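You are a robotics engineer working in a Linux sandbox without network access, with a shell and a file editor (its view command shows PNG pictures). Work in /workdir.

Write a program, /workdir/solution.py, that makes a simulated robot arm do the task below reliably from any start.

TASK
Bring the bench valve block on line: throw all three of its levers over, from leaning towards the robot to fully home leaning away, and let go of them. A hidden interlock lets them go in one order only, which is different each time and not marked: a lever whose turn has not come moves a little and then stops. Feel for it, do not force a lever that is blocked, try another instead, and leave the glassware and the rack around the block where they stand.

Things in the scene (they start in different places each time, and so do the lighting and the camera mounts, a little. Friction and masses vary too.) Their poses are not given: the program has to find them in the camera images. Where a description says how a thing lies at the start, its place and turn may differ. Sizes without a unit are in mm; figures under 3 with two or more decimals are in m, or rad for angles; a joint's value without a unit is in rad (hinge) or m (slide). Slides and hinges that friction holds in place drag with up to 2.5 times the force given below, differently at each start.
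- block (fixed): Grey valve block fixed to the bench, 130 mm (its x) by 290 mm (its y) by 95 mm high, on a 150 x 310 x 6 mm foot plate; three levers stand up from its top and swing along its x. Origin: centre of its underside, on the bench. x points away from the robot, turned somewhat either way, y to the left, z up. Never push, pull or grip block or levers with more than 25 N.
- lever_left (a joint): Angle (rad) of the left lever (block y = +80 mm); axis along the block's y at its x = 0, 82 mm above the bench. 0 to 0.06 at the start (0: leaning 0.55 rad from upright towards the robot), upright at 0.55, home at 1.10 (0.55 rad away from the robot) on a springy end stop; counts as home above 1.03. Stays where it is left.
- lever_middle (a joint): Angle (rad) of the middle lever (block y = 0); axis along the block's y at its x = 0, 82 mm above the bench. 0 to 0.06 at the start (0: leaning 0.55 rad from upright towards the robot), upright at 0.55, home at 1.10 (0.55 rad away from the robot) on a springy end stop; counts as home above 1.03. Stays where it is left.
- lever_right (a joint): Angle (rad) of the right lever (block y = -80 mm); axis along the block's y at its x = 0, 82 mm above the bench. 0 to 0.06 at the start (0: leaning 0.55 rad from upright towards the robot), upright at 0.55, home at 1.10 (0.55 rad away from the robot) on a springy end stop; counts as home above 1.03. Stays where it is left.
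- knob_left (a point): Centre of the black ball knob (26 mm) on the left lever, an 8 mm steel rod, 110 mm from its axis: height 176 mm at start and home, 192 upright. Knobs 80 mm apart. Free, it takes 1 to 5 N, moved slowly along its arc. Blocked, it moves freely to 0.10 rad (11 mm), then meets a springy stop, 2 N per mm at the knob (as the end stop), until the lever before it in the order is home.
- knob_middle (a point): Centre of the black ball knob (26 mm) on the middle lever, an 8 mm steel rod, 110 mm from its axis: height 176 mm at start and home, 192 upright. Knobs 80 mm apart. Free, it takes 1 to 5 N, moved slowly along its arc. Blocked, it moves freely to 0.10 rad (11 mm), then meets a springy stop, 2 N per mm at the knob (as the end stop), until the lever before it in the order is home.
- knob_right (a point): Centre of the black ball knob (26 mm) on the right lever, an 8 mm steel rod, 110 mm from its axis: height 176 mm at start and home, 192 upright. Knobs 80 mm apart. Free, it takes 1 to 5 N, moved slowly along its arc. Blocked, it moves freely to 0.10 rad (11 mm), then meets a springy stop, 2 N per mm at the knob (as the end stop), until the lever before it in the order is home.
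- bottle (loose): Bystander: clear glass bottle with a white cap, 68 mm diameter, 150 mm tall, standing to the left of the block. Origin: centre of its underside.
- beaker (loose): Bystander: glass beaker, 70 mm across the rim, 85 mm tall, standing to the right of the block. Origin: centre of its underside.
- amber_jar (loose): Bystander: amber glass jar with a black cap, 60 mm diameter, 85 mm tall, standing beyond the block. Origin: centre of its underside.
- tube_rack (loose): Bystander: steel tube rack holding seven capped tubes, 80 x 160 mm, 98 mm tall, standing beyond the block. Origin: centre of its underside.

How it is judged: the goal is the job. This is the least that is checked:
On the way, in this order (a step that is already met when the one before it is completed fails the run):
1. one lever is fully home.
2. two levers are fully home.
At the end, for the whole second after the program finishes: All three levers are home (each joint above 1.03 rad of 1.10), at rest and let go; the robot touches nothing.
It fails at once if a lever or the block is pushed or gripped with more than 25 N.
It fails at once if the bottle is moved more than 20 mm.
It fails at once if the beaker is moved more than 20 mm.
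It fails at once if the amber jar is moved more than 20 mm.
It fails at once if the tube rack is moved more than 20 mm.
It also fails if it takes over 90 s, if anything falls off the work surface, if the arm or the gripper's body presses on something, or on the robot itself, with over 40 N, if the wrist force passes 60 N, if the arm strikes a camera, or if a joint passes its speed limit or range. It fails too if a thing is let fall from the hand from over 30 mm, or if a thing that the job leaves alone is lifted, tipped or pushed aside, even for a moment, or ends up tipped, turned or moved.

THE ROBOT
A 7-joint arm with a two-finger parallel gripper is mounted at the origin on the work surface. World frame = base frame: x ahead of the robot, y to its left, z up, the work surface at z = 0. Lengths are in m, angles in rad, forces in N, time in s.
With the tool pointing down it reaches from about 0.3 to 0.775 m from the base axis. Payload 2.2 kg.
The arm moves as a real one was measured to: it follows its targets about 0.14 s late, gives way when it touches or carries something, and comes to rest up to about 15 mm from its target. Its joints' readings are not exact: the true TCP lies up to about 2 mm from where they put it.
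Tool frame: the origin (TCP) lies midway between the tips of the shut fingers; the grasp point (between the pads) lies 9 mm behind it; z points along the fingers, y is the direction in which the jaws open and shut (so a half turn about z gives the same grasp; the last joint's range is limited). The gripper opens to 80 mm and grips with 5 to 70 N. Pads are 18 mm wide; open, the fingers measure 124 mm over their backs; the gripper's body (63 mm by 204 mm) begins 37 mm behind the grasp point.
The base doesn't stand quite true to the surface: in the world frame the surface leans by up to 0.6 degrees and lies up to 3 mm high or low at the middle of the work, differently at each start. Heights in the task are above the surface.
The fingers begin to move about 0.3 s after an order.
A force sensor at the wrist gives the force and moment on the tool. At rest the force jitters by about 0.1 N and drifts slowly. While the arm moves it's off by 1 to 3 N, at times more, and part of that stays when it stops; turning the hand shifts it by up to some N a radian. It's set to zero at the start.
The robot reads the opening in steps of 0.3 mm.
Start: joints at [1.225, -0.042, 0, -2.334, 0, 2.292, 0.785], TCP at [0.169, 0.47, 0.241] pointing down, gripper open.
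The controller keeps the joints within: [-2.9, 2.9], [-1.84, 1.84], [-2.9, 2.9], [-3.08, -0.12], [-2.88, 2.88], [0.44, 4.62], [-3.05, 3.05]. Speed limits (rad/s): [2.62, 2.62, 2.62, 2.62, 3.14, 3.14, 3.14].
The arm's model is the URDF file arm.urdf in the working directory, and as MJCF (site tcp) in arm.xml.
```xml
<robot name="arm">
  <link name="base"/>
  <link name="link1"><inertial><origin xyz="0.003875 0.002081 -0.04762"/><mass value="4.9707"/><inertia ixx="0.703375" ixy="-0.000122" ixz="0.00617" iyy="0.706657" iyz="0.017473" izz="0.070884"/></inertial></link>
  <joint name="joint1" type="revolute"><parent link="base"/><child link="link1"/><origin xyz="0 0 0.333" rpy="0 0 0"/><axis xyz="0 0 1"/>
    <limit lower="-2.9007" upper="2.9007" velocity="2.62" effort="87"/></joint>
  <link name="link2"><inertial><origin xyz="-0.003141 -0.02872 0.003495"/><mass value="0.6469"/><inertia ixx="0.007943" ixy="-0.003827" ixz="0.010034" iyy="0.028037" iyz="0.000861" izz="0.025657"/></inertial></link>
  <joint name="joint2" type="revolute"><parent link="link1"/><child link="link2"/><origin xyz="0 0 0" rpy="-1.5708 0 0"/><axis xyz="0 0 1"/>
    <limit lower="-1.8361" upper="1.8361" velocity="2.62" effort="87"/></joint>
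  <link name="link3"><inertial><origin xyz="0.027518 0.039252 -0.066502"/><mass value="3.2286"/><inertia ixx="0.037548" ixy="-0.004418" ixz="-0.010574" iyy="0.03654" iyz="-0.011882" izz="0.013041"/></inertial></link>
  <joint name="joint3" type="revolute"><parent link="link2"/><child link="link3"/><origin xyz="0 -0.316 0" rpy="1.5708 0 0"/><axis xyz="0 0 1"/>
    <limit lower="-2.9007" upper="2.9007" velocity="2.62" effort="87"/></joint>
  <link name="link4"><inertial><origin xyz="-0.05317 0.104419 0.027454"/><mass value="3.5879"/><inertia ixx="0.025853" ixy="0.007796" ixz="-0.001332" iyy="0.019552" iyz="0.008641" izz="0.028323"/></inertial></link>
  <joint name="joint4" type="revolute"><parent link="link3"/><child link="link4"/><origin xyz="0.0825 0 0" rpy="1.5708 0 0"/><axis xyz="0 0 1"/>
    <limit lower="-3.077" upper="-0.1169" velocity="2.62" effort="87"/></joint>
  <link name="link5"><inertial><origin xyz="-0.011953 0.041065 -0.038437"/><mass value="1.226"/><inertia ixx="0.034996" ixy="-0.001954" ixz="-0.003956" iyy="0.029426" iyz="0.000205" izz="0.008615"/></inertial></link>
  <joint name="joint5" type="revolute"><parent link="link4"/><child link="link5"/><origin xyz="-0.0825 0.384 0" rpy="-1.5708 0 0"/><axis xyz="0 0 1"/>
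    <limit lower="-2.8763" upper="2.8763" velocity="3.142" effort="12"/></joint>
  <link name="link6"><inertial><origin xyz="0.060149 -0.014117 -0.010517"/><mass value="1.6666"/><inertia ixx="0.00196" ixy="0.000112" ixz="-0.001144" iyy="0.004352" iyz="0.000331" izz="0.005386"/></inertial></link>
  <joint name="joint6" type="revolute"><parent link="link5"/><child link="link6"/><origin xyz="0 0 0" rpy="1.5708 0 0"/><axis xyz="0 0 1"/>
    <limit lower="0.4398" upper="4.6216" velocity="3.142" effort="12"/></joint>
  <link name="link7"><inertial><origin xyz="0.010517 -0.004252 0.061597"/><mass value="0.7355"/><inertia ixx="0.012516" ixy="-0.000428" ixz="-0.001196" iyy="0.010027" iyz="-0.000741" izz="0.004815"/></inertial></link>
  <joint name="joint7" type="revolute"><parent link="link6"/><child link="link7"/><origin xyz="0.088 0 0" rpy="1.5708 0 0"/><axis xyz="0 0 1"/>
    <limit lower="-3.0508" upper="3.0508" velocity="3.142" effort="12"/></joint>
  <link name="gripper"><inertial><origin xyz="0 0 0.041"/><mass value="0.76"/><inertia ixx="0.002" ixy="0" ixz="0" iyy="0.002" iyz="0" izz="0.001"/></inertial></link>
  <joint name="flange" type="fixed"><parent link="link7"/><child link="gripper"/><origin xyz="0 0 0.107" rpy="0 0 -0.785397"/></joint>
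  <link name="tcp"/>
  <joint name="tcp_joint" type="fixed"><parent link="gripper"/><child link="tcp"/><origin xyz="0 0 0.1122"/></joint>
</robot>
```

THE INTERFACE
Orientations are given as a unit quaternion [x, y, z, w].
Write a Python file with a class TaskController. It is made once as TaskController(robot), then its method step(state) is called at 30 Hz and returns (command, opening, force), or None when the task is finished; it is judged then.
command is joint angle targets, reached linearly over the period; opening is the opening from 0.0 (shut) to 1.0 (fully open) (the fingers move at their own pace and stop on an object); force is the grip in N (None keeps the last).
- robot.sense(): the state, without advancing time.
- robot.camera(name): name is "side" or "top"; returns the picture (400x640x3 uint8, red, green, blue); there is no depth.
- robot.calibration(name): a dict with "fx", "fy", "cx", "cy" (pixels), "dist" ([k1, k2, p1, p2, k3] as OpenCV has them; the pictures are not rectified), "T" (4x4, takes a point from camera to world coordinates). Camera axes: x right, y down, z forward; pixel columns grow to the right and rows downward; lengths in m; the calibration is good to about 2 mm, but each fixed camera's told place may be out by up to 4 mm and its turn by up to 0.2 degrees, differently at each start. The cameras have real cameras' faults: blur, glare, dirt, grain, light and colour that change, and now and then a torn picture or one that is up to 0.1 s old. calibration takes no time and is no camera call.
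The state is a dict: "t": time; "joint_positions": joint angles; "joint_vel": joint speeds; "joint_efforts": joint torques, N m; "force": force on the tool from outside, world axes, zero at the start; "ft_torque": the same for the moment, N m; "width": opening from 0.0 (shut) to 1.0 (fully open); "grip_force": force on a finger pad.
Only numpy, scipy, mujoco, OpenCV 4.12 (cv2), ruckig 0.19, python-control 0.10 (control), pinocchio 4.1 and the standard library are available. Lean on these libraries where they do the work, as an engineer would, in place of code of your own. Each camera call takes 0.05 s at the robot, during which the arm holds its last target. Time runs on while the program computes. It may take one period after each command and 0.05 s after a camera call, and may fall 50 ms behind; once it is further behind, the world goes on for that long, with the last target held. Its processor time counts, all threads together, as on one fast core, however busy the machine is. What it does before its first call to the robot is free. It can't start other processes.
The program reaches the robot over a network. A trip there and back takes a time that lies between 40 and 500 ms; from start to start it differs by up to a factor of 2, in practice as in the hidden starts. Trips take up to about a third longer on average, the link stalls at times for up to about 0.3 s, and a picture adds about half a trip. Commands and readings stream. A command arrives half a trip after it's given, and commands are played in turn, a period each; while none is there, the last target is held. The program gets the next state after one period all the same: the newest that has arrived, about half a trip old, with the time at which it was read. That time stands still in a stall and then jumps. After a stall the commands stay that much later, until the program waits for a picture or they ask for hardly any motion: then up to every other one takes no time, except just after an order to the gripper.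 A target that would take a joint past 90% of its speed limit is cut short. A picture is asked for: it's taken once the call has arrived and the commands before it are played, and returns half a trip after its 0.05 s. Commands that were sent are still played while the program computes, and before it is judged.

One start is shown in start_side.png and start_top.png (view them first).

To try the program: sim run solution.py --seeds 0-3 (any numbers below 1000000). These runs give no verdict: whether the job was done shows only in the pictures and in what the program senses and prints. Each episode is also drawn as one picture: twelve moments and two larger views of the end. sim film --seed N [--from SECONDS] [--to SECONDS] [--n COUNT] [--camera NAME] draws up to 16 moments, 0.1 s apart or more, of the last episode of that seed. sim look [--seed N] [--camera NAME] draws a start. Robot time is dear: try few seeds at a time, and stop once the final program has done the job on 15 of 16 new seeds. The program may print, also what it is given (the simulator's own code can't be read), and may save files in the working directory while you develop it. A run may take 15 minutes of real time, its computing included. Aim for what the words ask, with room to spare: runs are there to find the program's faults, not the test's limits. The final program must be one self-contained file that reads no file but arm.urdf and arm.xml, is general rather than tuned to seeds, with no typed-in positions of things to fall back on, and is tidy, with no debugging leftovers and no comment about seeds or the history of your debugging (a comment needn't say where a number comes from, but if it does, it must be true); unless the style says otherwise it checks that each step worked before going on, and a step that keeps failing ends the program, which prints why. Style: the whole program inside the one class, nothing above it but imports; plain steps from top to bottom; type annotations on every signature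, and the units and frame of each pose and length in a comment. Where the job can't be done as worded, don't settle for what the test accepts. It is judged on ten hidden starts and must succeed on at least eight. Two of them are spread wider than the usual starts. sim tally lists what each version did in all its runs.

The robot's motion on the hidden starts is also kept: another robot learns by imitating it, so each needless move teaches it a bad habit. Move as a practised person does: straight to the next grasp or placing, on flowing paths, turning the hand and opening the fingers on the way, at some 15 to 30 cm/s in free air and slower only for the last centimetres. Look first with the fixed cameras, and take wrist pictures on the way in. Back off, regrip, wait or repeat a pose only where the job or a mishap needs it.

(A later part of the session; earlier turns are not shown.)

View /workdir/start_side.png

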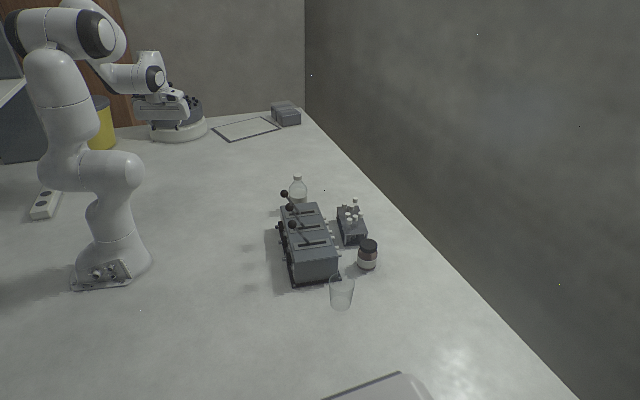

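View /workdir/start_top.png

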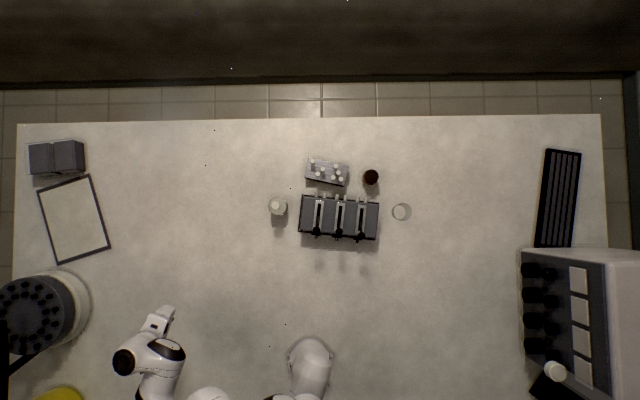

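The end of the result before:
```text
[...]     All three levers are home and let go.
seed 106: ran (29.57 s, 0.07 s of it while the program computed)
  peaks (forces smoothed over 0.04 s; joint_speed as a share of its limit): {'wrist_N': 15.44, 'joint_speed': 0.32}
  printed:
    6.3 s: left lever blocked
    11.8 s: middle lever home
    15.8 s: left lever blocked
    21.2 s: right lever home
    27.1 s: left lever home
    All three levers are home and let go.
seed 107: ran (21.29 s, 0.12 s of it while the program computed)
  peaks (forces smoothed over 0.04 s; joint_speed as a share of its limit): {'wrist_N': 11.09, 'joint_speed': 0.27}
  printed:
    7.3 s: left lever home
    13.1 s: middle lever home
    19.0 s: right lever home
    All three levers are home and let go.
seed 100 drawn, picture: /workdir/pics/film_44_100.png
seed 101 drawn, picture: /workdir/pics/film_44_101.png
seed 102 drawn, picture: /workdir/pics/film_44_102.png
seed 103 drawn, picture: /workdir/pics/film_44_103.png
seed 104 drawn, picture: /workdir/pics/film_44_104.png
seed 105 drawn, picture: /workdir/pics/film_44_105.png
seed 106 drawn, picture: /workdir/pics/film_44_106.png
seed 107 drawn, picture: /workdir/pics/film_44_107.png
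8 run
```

```bash
cd /workdir; sim run solution.py --seeds 108-115 | grep -v drawn; python - <<'E'
import cv2,glob,numpy as np
S=[];T=[]
for k in range(100,116):
    im=cv2.imread(glob.glob('pics/film_*_%d.png'%k)[0]);H=im.shape[0]
    S.append(cv2.resize(im[675+100:675+380,600+180:600+460],(480,480),interpolation=cv2.INTER_CUBIC))
cv2.imwrite('/tmp/e.png',np.vstack([np.hstack(S[i:i+4]) for i in range(0,16,4)]))
E
sim tally | tail -15
```

View /tmp/e.png

```text
seed 108: ran (19.97 s, 0.12 s of it while the program computed)
  peaks (forces smoothed over 0.04 s; joint_speed as a share of its limit): {'wrist_N': 9.06, 'joint_speed': 0.26}
  printed:
    6.7 s: left lever home
    12.1 s: middle lever home
    17.7 s: right lever home
    All three levers are home and let go.
seed 109: ran (20.95 s, 0.07 s of it while the program computed)
  peaks (forces smoothed over 0.04 s; joint_speed as a share of its limit): {'wrist_N': 10.86, 'joint_speed': 0.26}
  printed:
    6.9 s: left lever home
    12.8 s: middle lever home
    18.5 s: right lever home
    All three levers are home and let go.
seed 110: ran (28.86 s, 0.09 s of it while the program computed)
  peaks (forces smoothed over 0.04 s; joint_speed as a share of its limit): {'wrist_N': 13.09, 'joint_speed': 0.33}
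  printed:
    5.7 s: left lever blocked
    11.1 s: middle lever home
    15.0 s: left lever blocked
    20.4 s: right lever home
    26.4 s: left lever home
    All three levers are home and let go.
seed 111: ran (28.2 s, 0.11 s of it while the program computed)
  peaks (forces smoothed over 0.04 s; joint_speed as a share of its limit): {'wrist_N': 12.15, 'joint_speed': 0.3}
  printed:
    6.6 s: left lever blocked
    9.7 s: middle lever blocked
    14.6 s: right lever home
    20.3 s: middle lever home
    25.9 s: left lever home
    All three levers are home and let go.
seed 112: ran (26.97 s, 0.08 s of it while the program computed)
  peaks (forces smoothed over 0.04 s; joint_speed as a share of its limit): {'wrist_N': 12.12, 'joint_speed': 0.28}
  printed:
    4.6 s: left lever blocked
    9.7 s: middle lever home
    13.5 s: left lever blocked
    18.9 s: right lever home
    24.5 s: left lever home
    All three levers are home and let go.
seed 113: ran (31.33 s, 0.1 s of it while the program computed)
  peaks (forces smoothed over 0.04 s; joint_speed as a share of its limit): {'wrist_N': 17.5, 'joint_speed': 0.29}
  printed:
    6.1 s: left lever blocked
    9.3 s: middle lever blocked
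    14.5 s: right lever home
    18.3 s: middle lever blocked
    23.2 s: left lever home
    29.0 s: middle lever home
    All three levers are home and let go.
seed 114: ran (24.38 s, 0.09 s of it while the program computed)
  peaks (forces smoothed over 0.04 s; joint_speed as a share of its limit): {'wrist_N': 9.89, 'joint_speed': 0.34}
  printed:
    6.0 s: left lever blocked
    11.0 s: middle lever home
    16.6 s: left lever home
    22.2 s: right lever home
    All three levers are home and let go.
seed 115: ran (28.37 s, 0.08 s of it while the program computed)
  peaks (forces smoothed over 0.04 s; joint_speed as a share of its limit): {'wrist_N': 12.91, 'joint_speed': 0.33}
  printed:
    5.9 s: left lever blocked
    9.2 s: middle lever blocked
    14.4 s: right lever home
    20.2 s: middle lever home
    26.1 s: left lever home
    All three levers are home and let go.
8 run
version 1, dev/grab.py: 24 runs, on seeds 0-23; peak wrist force 0 N, highest fall 0 mm, largest shift of a thing to be left alone 0 mm
version 2, dev/exp1.py: 1 runs, on seeds 3; peak wrist force 20 N, highest fall 0 mm, largest shift of a thing to be left alone 0 mm
version 3, dev/logged.py: 3 runs, on seeds 0-2; peak wrist force 15 N, highest fall 0 mm, largest shift of a thing to be left alone 0 mm
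version 4, dev/logged.py: 4 runs, on seeds 4-7; peak wrist force 17 N, highest fall 0 mm, largest shift of a thing to be left alone 0 mm
version 5, dev/logged.py: 1 runs, on seeds 18; peak wrist force 14 N, highest fall 0 mm, largest shift of a thing to be left alone 0 mm
version 6, dev/logged.py: 1 runs, on seeds 8; peak wrist force 16 N, highest fall 0 mm, largest shift of a thing to be left alone 0 mm
version 7, dev/logged.py: 1 runs, on seeds 10; peak wrist force 17 N, highest fall 0 mm, largest shift of a thing to be left alone 0 mm
version 8, dev/logged.py: 1 runs, on seeds 22; peak wrist force 15 N, highest fall 0 mm, largest shift of a thing to be left alone 0 mm
version 9, solution.py as it stands: 16 runs, on seeds 100-115; peak wrist force 18 N, highest fall 0 mm, largest shift of a thing to be left alone 0 mm
```

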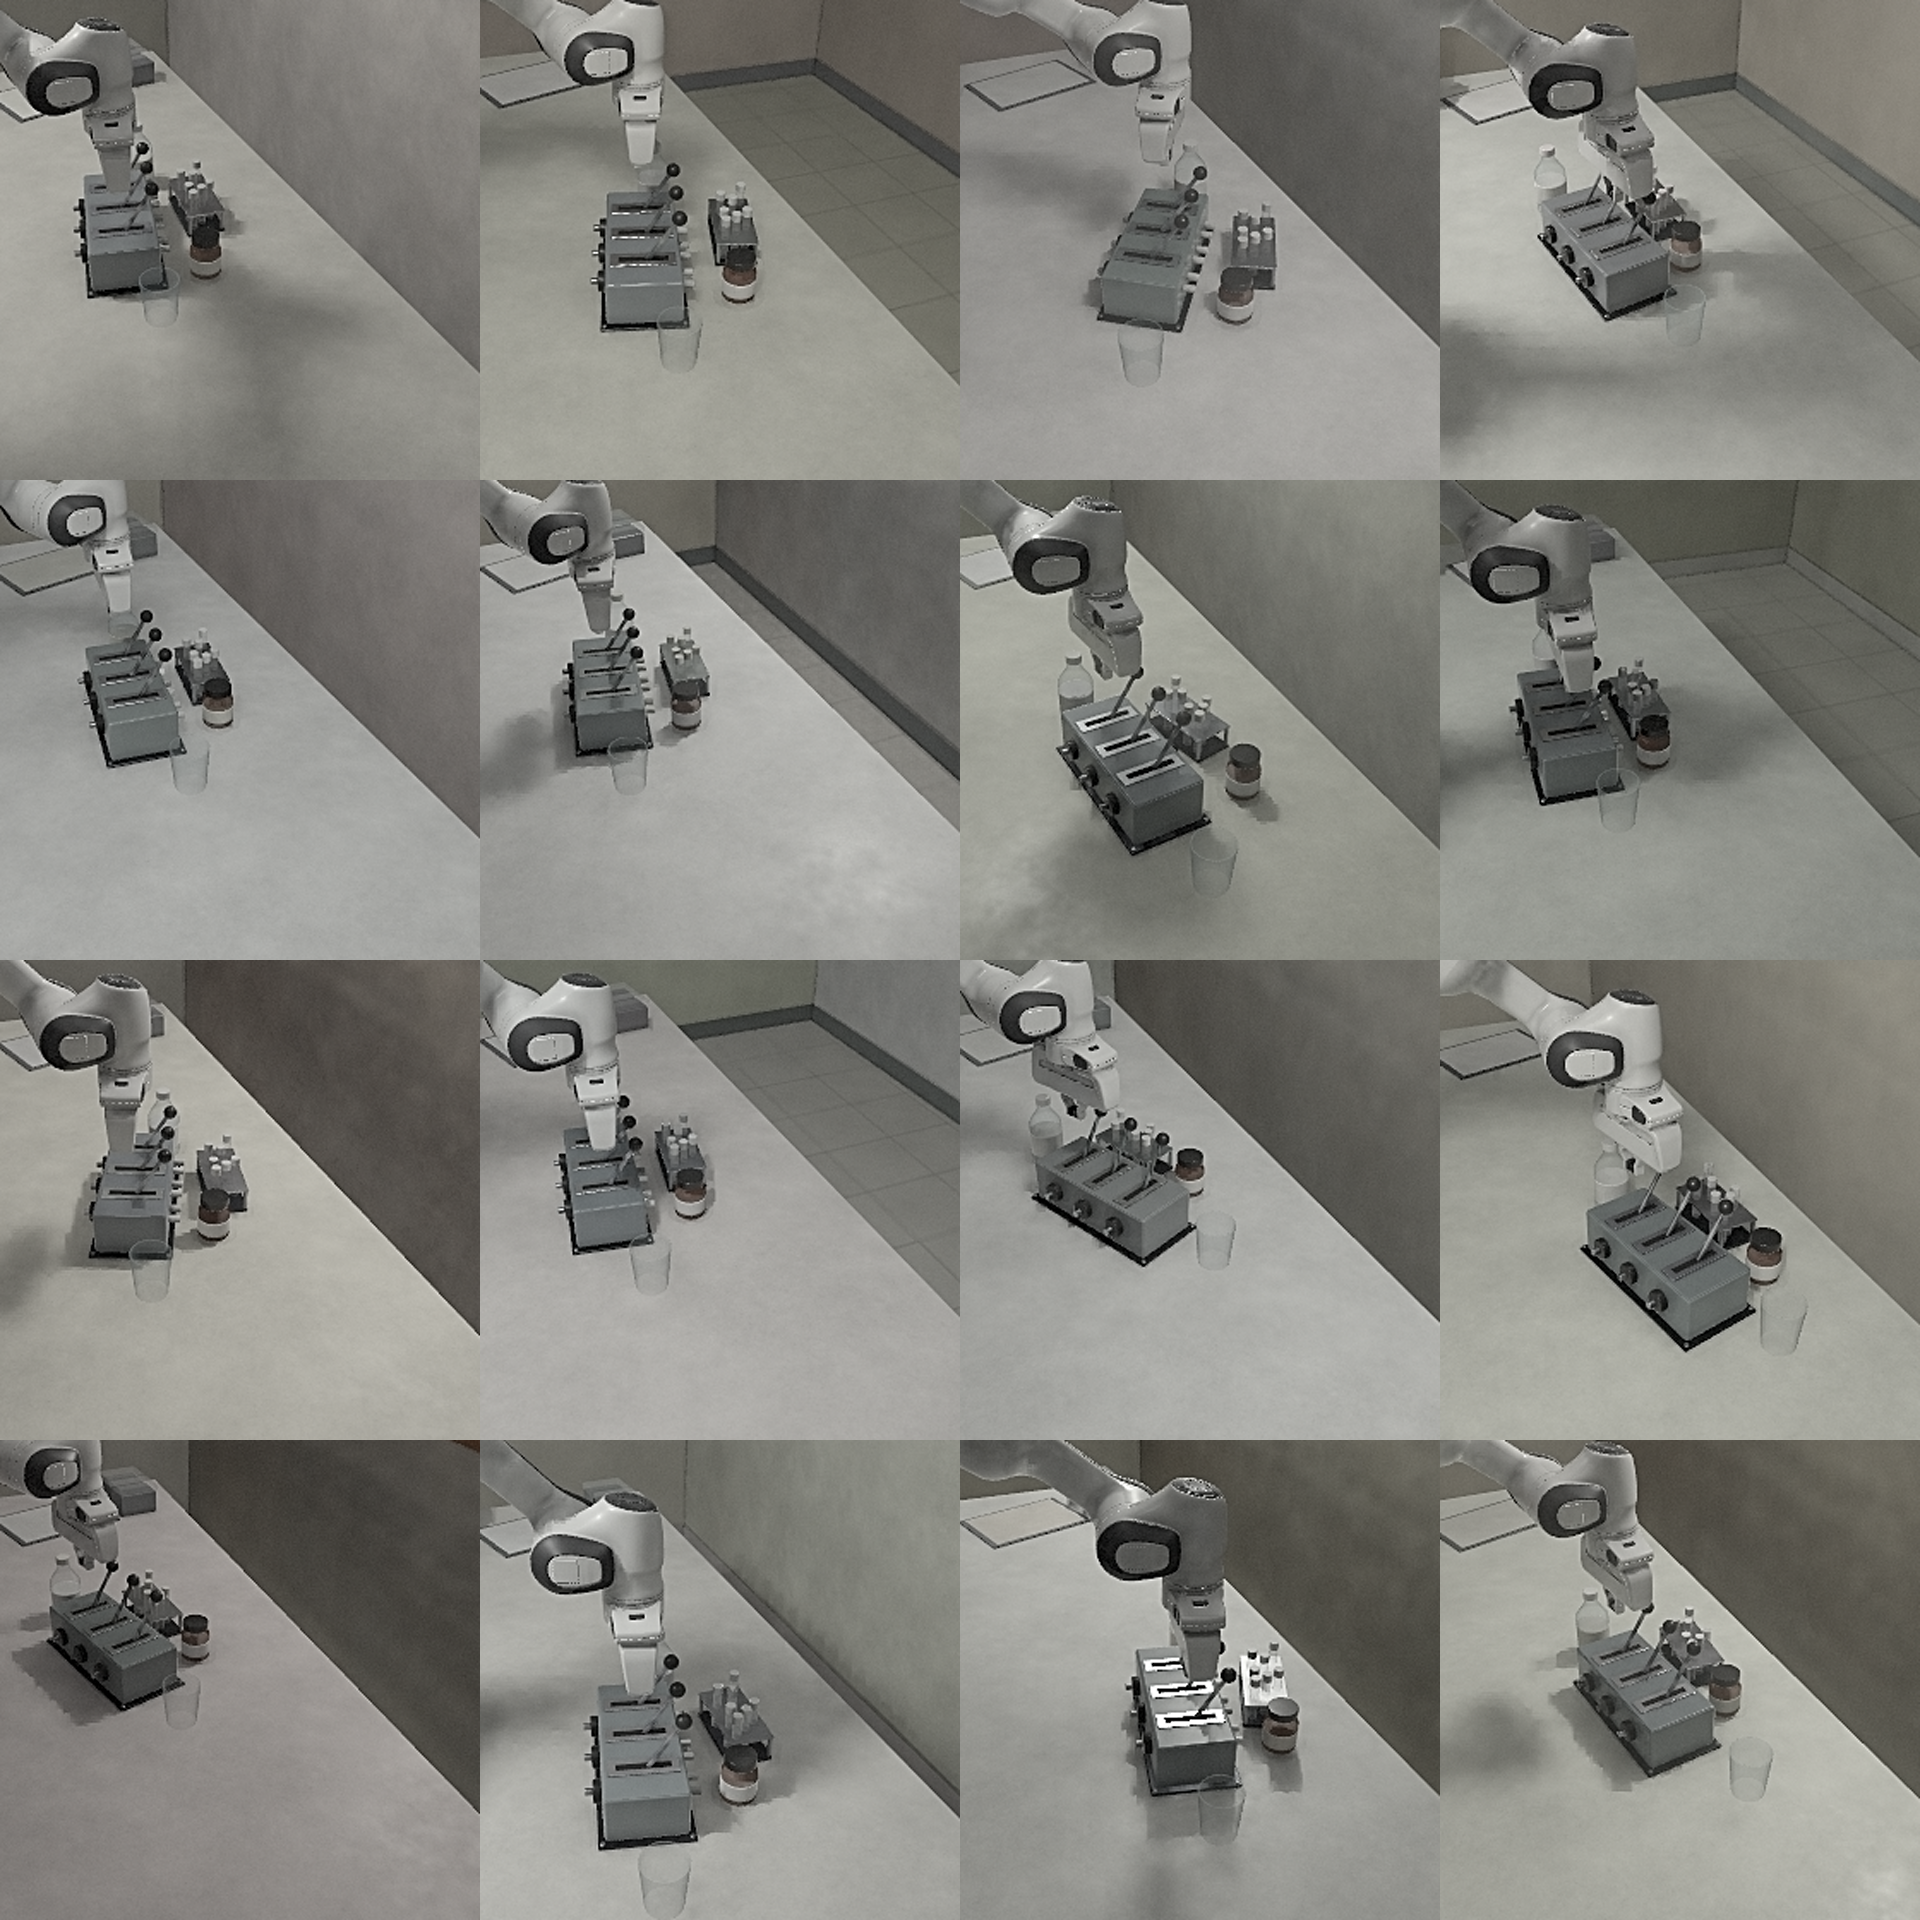

